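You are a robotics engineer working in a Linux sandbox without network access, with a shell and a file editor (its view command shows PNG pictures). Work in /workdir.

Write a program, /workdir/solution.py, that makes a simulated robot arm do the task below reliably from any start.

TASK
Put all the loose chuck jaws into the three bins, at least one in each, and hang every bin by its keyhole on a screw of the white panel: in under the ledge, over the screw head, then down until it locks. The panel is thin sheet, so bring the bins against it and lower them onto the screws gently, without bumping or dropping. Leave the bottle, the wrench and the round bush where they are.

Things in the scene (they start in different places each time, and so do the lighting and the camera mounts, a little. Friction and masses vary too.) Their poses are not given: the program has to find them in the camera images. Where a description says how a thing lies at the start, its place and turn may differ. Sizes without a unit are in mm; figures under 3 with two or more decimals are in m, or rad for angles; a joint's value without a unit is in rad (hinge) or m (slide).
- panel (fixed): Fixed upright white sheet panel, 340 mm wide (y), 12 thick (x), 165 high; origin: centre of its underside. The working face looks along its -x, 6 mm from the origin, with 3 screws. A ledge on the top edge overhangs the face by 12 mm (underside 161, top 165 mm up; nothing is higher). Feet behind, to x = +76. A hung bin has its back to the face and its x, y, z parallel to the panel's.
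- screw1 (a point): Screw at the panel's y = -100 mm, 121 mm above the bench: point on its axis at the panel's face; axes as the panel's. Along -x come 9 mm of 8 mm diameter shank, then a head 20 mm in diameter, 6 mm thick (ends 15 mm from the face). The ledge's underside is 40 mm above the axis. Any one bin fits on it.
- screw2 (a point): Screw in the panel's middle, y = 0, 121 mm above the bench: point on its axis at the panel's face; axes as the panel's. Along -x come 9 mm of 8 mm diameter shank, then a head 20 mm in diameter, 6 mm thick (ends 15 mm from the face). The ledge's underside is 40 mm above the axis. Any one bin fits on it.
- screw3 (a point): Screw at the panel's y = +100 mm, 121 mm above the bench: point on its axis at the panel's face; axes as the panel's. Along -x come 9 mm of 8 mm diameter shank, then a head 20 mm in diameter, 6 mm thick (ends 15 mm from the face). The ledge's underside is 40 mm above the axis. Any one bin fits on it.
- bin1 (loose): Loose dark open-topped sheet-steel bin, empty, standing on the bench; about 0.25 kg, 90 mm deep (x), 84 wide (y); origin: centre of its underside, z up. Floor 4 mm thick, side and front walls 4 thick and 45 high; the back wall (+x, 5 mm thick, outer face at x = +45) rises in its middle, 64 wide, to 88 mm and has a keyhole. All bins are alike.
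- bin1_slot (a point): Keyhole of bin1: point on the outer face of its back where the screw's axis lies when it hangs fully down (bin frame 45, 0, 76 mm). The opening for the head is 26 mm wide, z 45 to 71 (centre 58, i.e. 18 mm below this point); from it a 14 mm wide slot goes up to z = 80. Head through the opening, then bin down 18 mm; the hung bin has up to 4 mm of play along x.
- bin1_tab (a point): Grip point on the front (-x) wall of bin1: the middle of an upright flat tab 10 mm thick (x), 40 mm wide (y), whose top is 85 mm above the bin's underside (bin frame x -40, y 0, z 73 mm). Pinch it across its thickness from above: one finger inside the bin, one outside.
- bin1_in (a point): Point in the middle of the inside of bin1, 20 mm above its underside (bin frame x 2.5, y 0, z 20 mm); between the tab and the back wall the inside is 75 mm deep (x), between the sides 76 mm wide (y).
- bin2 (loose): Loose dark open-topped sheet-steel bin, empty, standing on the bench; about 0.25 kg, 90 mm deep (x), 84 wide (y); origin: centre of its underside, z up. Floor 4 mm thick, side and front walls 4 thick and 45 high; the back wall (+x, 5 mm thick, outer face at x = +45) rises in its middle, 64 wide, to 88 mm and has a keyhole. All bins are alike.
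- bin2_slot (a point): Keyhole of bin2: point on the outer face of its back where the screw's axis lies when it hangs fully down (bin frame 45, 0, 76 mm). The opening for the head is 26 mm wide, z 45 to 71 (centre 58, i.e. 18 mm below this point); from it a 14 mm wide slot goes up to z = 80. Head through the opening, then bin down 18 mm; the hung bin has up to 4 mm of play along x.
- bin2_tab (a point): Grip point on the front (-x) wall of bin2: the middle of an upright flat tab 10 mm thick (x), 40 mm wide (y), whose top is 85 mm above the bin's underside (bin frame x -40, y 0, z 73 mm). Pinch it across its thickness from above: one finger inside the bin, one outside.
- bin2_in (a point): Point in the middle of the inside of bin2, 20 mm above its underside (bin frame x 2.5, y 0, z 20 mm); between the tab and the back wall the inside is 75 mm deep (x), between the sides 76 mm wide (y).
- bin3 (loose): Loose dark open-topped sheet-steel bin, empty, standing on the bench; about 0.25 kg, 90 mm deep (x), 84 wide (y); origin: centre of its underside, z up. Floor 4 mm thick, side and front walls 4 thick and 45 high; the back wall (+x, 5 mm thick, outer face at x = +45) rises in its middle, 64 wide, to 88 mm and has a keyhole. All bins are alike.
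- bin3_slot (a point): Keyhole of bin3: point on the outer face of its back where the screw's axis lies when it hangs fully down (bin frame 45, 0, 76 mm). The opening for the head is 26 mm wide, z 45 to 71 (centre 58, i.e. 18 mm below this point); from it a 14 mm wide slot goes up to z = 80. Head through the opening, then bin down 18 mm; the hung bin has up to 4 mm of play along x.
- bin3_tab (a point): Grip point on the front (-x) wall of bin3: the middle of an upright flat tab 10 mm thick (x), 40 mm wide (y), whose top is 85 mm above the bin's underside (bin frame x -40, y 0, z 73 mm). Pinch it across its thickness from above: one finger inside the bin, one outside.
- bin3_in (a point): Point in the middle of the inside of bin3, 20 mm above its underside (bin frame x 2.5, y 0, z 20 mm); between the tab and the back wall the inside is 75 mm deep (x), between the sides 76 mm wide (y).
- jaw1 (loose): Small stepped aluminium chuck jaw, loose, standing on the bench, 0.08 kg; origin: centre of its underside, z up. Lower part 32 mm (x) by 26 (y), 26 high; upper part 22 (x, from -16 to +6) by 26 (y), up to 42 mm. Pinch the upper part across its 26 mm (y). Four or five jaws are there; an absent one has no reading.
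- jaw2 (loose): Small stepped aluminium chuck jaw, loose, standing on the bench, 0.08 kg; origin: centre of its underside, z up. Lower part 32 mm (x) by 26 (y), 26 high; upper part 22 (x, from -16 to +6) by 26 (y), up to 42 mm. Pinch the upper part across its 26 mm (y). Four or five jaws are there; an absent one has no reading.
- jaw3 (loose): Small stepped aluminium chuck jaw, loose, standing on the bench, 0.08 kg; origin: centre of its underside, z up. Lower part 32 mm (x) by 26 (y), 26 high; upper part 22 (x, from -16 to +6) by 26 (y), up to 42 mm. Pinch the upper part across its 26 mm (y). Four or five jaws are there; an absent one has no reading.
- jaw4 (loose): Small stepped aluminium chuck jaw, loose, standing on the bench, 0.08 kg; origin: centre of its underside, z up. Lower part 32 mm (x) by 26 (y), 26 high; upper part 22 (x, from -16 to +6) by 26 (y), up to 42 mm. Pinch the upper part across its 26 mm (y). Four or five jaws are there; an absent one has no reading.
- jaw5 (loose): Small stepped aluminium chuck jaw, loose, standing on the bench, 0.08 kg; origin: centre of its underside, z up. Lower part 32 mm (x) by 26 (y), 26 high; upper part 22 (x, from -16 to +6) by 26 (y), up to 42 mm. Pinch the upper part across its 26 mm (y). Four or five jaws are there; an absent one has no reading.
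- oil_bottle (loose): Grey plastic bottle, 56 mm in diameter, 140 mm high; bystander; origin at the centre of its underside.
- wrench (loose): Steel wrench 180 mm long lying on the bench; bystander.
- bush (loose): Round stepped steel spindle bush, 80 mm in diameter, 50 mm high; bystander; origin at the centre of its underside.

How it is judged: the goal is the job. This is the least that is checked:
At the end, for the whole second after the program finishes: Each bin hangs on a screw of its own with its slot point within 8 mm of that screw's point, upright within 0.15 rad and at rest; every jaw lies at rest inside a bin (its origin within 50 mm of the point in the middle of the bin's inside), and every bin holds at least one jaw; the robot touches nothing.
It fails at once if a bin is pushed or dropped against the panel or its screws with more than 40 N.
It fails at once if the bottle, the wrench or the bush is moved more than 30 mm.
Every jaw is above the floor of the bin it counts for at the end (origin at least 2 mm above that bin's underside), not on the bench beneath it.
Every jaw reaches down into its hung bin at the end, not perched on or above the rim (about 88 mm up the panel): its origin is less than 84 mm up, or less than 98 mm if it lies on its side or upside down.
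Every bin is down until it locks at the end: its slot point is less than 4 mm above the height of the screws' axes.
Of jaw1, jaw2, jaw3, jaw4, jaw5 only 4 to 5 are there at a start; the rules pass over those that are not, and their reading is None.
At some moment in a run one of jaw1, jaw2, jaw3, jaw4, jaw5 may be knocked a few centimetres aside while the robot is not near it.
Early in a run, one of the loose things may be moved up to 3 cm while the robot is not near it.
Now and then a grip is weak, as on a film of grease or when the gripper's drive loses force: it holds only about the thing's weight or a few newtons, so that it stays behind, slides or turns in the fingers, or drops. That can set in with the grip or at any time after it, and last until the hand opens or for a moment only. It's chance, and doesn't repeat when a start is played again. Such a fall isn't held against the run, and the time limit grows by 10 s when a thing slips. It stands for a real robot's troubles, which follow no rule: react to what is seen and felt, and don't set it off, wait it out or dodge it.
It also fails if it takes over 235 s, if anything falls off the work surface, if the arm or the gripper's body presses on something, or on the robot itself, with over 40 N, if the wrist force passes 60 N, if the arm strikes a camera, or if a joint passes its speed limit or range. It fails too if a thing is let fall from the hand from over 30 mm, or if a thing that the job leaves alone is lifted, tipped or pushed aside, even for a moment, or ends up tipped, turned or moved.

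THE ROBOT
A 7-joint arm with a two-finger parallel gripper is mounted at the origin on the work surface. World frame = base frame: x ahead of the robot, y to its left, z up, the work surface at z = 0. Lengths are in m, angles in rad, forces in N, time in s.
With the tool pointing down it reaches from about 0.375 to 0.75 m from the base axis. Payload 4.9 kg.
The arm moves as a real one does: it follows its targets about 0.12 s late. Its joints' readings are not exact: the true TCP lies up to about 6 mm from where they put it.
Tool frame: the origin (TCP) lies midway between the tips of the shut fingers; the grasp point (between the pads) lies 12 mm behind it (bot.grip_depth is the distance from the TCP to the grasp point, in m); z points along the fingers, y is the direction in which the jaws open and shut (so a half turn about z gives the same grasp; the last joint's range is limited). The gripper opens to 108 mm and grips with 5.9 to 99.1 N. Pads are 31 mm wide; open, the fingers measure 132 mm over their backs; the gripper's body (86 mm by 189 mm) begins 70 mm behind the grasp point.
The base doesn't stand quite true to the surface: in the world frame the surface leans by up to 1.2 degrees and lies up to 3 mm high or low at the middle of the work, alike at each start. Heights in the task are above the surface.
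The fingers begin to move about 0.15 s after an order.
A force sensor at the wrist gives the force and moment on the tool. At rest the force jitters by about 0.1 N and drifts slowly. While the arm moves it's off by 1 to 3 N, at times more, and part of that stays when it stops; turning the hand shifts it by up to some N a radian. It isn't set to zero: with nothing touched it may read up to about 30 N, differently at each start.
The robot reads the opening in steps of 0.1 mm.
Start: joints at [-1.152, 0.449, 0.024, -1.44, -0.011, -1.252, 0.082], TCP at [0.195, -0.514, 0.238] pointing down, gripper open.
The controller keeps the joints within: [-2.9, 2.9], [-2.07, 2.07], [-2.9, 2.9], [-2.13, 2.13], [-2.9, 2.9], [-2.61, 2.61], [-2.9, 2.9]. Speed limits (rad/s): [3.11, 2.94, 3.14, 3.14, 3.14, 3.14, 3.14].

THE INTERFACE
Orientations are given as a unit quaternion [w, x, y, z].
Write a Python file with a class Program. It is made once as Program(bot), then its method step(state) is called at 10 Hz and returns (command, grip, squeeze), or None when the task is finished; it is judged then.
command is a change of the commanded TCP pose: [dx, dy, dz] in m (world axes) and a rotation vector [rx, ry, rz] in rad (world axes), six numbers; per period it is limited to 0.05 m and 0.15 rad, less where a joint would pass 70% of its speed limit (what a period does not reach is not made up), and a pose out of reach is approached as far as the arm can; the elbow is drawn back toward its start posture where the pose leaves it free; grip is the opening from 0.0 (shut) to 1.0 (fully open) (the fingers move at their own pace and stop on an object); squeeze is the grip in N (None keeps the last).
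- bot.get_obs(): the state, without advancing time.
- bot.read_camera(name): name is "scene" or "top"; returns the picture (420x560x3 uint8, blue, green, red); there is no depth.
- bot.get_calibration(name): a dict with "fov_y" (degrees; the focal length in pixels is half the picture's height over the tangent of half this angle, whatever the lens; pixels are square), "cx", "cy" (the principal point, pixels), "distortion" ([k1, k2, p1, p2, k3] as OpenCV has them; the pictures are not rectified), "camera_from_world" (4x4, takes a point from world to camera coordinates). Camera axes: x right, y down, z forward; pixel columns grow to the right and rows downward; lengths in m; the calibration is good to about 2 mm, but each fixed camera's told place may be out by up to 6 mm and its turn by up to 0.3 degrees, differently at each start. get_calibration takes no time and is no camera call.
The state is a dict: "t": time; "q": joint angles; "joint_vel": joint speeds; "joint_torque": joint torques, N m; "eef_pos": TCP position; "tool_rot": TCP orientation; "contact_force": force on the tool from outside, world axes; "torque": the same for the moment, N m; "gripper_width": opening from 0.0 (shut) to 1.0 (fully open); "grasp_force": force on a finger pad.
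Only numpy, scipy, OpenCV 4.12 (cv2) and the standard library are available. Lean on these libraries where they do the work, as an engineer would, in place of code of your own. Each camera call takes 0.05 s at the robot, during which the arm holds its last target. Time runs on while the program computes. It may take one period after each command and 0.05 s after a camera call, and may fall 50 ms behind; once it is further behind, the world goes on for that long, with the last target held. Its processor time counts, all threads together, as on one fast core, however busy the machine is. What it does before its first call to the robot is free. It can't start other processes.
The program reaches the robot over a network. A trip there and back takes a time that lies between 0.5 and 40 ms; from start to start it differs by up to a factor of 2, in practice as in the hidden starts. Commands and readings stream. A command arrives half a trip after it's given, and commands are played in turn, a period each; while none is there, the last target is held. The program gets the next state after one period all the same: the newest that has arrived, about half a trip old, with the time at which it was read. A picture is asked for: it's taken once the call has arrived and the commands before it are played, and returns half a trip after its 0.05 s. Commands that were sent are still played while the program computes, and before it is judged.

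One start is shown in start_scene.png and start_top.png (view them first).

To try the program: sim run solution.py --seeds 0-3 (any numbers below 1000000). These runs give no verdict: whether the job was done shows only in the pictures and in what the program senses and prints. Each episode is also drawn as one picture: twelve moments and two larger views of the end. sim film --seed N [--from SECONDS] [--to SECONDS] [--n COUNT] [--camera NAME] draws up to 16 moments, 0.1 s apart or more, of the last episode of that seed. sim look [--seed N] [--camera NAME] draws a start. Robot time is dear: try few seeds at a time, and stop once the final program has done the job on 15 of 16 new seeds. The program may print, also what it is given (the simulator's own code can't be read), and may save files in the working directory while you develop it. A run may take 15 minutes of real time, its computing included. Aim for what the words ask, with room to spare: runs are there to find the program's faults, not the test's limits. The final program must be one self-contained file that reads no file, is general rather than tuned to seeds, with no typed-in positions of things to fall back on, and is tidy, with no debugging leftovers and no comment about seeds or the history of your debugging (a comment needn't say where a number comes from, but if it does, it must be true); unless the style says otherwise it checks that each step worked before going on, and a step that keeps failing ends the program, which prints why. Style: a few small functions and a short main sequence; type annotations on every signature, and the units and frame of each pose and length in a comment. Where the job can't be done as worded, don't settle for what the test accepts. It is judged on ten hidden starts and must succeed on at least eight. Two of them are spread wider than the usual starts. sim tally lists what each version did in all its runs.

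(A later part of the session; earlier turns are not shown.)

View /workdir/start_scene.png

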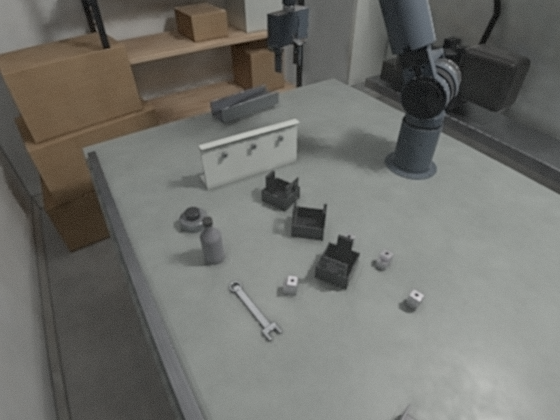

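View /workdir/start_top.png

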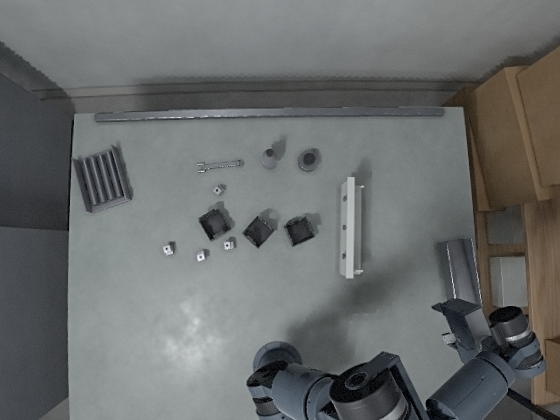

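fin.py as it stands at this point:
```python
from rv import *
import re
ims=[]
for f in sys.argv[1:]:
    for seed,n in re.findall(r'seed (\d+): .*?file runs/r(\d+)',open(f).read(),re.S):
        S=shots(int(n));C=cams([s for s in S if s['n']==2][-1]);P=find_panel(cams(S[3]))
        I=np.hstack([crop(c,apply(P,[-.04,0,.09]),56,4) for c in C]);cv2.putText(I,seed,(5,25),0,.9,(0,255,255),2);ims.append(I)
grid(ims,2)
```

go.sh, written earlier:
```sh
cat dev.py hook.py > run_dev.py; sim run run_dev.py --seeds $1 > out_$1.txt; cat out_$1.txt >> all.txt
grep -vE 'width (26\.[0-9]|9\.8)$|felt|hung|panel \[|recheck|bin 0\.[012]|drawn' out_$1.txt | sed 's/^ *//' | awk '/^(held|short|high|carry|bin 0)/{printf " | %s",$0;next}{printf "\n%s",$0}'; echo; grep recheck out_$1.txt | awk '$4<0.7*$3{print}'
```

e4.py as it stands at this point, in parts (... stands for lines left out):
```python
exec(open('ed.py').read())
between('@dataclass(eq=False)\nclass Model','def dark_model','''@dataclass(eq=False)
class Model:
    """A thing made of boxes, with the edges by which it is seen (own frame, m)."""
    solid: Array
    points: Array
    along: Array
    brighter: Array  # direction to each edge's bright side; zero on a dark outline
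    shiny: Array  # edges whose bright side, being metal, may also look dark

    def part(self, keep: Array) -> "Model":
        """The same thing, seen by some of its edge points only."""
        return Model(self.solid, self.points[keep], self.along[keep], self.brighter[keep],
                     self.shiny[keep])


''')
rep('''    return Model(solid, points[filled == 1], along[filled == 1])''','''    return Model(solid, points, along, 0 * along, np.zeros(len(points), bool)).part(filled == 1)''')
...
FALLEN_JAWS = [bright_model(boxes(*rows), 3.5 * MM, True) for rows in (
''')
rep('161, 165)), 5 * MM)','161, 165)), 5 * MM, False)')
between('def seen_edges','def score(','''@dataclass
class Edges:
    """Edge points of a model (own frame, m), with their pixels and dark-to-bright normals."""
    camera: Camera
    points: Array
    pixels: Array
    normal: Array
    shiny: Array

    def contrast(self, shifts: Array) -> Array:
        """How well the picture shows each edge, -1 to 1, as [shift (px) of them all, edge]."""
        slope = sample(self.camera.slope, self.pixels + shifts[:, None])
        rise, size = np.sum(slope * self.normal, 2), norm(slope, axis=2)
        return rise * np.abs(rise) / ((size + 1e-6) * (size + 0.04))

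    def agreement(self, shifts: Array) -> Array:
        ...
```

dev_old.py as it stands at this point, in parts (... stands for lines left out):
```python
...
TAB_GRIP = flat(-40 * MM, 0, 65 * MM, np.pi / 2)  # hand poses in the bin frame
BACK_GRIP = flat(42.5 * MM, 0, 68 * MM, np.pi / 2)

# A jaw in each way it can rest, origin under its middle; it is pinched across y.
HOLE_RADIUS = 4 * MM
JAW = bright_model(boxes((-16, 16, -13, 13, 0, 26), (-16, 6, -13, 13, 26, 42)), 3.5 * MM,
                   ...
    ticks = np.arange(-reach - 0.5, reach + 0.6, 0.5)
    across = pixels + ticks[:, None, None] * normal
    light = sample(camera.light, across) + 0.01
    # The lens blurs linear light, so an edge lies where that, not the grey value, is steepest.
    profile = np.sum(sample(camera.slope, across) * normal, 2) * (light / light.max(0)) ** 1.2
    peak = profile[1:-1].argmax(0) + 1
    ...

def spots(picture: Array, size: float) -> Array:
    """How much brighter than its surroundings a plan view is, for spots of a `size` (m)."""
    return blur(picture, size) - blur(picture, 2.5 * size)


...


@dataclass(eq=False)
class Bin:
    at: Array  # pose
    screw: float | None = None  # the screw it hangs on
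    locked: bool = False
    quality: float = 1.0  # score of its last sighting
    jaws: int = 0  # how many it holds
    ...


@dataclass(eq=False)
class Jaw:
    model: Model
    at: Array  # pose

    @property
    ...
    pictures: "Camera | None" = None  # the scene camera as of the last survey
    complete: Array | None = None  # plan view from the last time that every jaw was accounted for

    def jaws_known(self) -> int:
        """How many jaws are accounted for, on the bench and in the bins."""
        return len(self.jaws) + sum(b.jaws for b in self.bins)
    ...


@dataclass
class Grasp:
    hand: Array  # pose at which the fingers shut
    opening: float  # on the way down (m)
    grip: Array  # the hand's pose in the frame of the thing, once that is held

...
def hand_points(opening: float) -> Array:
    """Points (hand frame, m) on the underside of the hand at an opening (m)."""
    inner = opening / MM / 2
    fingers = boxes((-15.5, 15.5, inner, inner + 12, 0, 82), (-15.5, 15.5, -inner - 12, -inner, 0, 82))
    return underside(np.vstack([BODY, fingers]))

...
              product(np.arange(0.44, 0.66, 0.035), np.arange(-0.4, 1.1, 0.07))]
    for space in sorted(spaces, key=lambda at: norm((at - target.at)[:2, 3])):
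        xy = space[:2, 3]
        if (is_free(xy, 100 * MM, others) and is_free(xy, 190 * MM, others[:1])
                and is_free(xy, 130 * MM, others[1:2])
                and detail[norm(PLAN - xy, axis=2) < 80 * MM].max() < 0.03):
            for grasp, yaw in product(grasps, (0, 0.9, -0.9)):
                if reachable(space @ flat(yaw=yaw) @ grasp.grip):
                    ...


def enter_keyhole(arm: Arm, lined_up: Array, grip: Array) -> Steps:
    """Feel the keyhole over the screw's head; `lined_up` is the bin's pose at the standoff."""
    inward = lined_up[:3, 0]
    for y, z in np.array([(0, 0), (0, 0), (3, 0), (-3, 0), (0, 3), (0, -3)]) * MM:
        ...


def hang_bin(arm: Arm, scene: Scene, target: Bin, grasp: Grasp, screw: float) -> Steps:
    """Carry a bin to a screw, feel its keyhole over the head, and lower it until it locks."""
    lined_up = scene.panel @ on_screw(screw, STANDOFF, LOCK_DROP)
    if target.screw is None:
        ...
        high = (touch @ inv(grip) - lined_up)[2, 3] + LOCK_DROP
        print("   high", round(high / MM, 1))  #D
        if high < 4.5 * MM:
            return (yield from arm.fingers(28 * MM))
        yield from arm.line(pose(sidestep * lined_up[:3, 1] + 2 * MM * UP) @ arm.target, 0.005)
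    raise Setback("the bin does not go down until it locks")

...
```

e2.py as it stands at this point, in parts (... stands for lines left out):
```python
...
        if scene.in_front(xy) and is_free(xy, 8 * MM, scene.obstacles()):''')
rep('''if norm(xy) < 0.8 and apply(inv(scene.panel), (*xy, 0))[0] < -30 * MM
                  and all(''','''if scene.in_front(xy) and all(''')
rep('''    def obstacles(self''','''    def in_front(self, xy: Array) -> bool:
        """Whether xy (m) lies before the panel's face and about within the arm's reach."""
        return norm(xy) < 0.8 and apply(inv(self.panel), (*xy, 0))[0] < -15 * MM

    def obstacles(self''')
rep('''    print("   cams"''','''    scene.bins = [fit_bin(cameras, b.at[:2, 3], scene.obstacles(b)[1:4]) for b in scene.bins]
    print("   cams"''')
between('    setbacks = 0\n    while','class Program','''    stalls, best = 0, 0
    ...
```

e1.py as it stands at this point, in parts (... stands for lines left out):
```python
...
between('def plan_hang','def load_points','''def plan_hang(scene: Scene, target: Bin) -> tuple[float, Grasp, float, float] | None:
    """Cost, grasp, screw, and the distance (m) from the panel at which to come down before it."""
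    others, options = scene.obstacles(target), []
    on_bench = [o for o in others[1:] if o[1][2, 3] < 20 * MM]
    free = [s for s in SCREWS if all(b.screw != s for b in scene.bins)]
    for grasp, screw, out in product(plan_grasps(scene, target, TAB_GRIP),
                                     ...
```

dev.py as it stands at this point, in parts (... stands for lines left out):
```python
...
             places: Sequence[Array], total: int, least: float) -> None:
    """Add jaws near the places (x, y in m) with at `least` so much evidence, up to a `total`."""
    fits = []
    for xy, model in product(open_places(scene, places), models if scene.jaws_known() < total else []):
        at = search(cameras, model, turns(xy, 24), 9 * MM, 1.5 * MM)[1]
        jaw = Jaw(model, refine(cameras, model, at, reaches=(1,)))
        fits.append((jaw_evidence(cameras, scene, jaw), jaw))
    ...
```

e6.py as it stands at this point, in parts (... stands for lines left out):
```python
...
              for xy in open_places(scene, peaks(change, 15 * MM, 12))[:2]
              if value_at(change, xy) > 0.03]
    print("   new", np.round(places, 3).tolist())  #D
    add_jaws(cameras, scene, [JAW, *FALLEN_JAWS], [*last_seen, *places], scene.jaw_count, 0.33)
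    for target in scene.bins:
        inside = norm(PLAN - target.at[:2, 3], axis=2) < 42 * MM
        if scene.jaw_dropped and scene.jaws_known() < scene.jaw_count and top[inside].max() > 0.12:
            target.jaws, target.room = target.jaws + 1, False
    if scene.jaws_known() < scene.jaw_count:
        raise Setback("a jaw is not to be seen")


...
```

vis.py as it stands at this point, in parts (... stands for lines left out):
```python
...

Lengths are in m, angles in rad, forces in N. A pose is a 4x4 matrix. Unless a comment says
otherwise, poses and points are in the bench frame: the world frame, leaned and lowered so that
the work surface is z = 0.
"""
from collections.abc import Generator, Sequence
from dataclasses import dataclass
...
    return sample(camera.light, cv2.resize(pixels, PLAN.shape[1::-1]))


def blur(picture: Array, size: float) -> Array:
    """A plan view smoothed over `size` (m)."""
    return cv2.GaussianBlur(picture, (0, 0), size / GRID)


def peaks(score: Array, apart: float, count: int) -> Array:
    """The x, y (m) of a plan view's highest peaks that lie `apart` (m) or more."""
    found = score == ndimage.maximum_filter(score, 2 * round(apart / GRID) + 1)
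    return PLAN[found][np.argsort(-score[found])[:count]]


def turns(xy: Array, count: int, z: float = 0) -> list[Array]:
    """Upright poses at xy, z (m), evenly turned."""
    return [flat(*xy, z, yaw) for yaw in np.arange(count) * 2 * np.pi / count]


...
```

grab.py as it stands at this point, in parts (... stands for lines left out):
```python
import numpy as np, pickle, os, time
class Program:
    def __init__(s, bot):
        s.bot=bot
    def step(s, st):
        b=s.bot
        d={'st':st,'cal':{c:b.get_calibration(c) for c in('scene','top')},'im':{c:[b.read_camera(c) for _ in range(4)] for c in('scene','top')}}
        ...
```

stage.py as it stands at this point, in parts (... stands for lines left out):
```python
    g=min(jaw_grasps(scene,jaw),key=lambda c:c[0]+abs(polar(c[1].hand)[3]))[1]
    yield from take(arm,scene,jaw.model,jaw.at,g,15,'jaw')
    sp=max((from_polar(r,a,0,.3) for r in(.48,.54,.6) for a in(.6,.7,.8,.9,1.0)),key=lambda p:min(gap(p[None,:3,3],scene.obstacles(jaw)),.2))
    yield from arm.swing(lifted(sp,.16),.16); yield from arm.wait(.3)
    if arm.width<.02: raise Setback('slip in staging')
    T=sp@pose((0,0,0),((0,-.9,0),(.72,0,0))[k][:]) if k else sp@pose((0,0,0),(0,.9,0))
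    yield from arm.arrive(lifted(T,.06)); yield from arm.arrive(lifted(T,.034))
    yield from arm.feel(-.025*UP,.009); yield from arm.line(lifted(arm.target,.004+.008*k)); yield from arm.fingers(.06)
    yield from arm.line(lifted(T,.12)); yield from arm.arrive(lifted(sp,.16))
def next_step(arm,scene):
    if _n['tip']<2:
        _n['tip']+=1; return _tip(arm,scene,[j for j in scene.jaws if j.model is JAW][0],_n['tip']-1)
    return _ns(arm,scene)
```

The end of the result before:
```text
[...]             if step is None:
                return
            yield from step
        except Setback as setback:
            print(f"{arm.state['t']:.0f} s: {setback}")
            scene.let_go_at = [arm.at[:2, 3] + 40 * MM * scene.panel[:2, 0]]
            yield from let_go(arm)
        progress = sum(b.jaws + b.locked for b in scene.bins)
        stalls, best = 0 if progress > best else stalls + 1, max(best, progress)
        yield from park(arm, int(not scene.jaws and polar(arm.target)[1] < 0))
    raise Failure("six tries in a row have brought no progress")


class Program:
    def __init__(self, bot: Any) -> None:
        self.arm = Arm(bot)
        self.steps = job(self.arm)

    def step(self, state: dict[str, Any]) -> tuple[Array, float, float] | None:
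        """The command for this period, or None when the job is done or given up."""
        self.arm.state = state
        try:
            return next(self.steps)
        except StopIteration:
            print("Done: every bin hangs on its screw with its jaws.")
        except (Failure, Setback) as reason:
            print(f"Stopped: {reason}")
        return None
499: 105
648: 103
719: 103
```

```bash
cd /workdir; cat > e7.py <<'E'
exec(open('ed.py').read())
between('@dataclass\nclass Scene','    def jaws_known','''@dataclass
class Scene:
    """What is known of the bench."""
    panel: Array  # pose
    bottle: Array | None = None  # pose
    bins: list[Bin] = field(default_factory=list)
    jaws: list[Jaw] = field(default_factory=list)  # those on the bench
    jaw_count: int = 4  # at least so many jaws exist
    jaw_dropped: bool = False  # one has left the fingers and has not been seen since
    let_go_at: list[Array] = field(default_factory=list)  # x, y (m) where a bin may have been left
    doubted: list[Array] = field(default_factory=list)  # poses of things that seemed to have moved
    pictures: Camera | None = None  # the scene camera as of the last survey
    complete: list[Array] | None = None  # plan views from when no jaw was missing

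''')
between('    def obstacles(self','def gap','''    def loose(self, without: Bin | Jaw | None = None) -> list[Obstacle]:
        """The bottle, the bins and the jaws on the bench, except one."""
        return (([] if self.bottle is None else [(BOTTLE_BULK, self.bottle)])
                + [(BIN_BULK, b.at) for b in self.bins if b is not without]
                + [(j.model.solid, j.at) for j in self.jaws if j is not without])

    def obstacles(self, without: Bin | Jaw | None = None) -> list[Obstacle]:
        """Everything that the hand and its load must keep clear of."""
        return [(PANEL_BULK, self.panel), *self.loose(without)]


''')
rep('scene.obstacles(b)[1:4]','scene.loose(b)')
rep('[o for o in others[1:] if o[1][2, 3] < 20 * MM]','[(solid, at) for solid, at in scene.loose(target) if at[2, 3] < 20 * MM]')
rep('''is_free(xy, 190 * MM, others[:1])
                and is_free(xy, 130 * MM, others[1:2])
''','''norm(xy - scene.bottle[:2, 3]) > 160 * MM
                and is_free(xy, 190 * MM, [(PANEL_BULK, scene.panel)])
''')
rep('''    fits = []
    for xy, model in product(open_places(scene, places), models if scene.jaws_known() < total else []):''','''    if scene.jaws_known() >= total:
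        return
    fits = []
    for xy, model in product(open_places(scene, places), models):''')
rep('''    add_jaws(cameras, scene, [JAW, *FALLEN_JAWS], [*last_seen, *places], scene.jaw_count, 0.33)
    for target in scene.bins:
        inside = norm(PLAN - target.at[:2, 3], axis=2) < 42 * MM
        if scene.jaw_dropped and scene.jaws_known() < scene.jaw_count and top[inside].max() > 0.12:
            target.jaws, target.room = target.jaws + 1, False
''','''    for target in scene.bins:
        inside = norm(PLAN - target.at[:2, 3], axis=2) < 36 * MM
        if scene.jaw_dropped and top[inside].max() > 0.14:
            target.jaws, target.room, scene.jaw_dropped = target.jaws + 1, False, False
    add_jaws(cameras, scene, [JAW, *FALLEN_JAWS], [*last_seen, *places], scene.jaw_count, 0.33)
''')
rep('''    fingers = boxes((-15.5, 15.5, inner, inner + 12, 0, 82), (-15.5, 15.5, -inner - 12, -inner, 0, 82))''','''    fingers = boxes(*[(-15.5, 15.5, y, y + 12, 0, 82) for y in (inner, -inner - 12)])''')
rep('''def turns(xy: Array, count: int, z: float = 0) -> list[Array]:
    """Upright poses at xy, z (m), evenly turned."""
    return [flat(*xy, z, yaw)''','''def turns(xy: ArrayLike, count: int) -> list[Array]:
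    """Upright poses on the bench at xy (m), evenly turned."""
    return [flat(*xy, 0, yaw)''')
rep('''def blur(picture: Array, size: float) -> Array:
    """A plan view smoothed over `size` (m)."""
    return cv2.GaussianBlur(picture, (0, 0), size / GRID)


def spots(picture: Array, size: float) -> Array:''','def spots(view: Array, size: float) -> Array:')
rep('''    return blur(picture, size) - blur(picture, 2.5 * size)''','''    fine, coarse = (cv2.GaussianBlur(view, (0, 0), k * size / GRID) for k in (1, 2.5))
    return fine - coarse''')
rep('; it is pinched across y.','.')
rep('''    # The lens blurs linear light, so an edge lies where that, not the grey value, is steepest.''','''    # An edge is taken to lie where linear light (gamma 2.2), not the grey value, is steepest.''')
rep('''class Bin:
    at: Array  # pose
    screw: float | None = None  # the screw it hangs on''','''class Bin:
    """A bin as last seen, and what has been put in it."""
    at: Array  # pose
    screw: float | None = None  # y (m, panel frame) of the screw it hangs on''')
rep('class Jaw:\n','class Jaw:\n    """A jaw on the bench; its model says which way up it is."""\n')
rep('class Grasp:\n','class Grasp:\n    """A way to take hold of a thing."""\n')
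rep('class Program:\n','class Program:\n    """Runs the job, one robot command per call of `step`."""\n\n')
rep('''    return (yield from arm.fingers(28 * MM))''','''    yield from arm.fingers(28 * MM)
            return''')
rep('''"""Feel the keyhole over the screw's head; `lined_up` is the bin's pose at the standoff."""''','''"""Feel the keyhole over the screw's head, from the bin's pose `lined_up`; returns the grip."""''')
rep('''"""Carry a bin to a screw, feel its keyhole over the head, and lower it until it locks."""''','''"""Bring a bin down `out` (m) before a screw, over its head, and lower it until it locks."""''')
rep('''work surface is z = 0.
"""''','''work surface is z = 0. Where two cameras are passed, the first is "scene" and the second "top".

The cameras are first aligned with the arm by looking at its fingers. Then the program repeats:
look at the bench, fit box models to the edges in both pictures, and do the next step. The last
millimetres toward the panel, a screw or the bench are crept with the wrist force watched.
"""''') if 'work surface is z = 0.\n"""' in s else print('doc?')
save()
s=open('stage.py').read()
a=s.index('    sp=max');b=s.index('    yield from arm.swing(lifted(sp')
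s=s[:a]+"    sp=max((from_polar(r,a,0,np.pi/2) for r in(.46,.52,.58,.64) for a in(.85,.95,1.0)),key=lambda p:min(gap(apply(p,[[0,0,0],[.08,0,0],[-.04,0,0]]),scene.obstacles(jaw)),.2))\n"+s[b:]
s=s.replace("T=sp@pose((0,0,0),((0,-.9,0),(.72,0,0))[k][:]) if k else sp@pose((0,0,0),(0,.9,0))","T=sp@pose((0,0,0),(0,.95,0))").replace('.004+.008*k','.004')
s=s.replace("if _n['tip']<2:","if _n['tip']<4 and sum(j.model is not JAW for j in scene.jaws)<2 and not any(b.jaws for b in scene.bins):")
open('stage.py','w').write(s)
E
python3 e7.py; cat stage.py >> hook.py; sh go.sh 8; cp hook0.py hook.py; python3 fin.py out_8.txt >/dev/null
```

View /workdir/pics/a.png

```text

seed 8: ran (50.49 s, 17.26 s of it while the program computed)
peaks (forces smoothed over 0.04 s; joint_speed as a share of its limit): {'wrist_N': 8.07, 'joint_speed': 0.42}
printed:
file runs/r014.pkl | bin 0.61 [0.648 0.138] | bin 0.6 [0.647 0.138] | bin 0.58 [0.498 0.037] | bin 0.58 [0.498 0.037] | bin 0.53 [ 0.444 -0.103]
jaw 0.34 0 [0.745 0.163]
bottle [(0.93, 0.753, 0.06), (0.92, 0.753, 0.062), (0.35, 0.45, -0.573), (0.34, 0.79, 0.1)]
cams [array([-0.3,  0.4,  0.1,  0.4, -0.6,  1. ]), array([ 0.5,  0.1, -0.4, -0.1,  0.2,  0.1])] [(77, 0.21), (74, 0.25), (70, 0.16)]
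13.2 _tip [0, 0, 0] 5
30 s: a jaw is not to be seen
34 s: a jaw is not to be seen
38 s: a jaw is not to be seen
42 s: a jaw is not to be seen
45 s: a jaw is not to be seen
Stopped: six tries in a row have brought no progress
1 run
```

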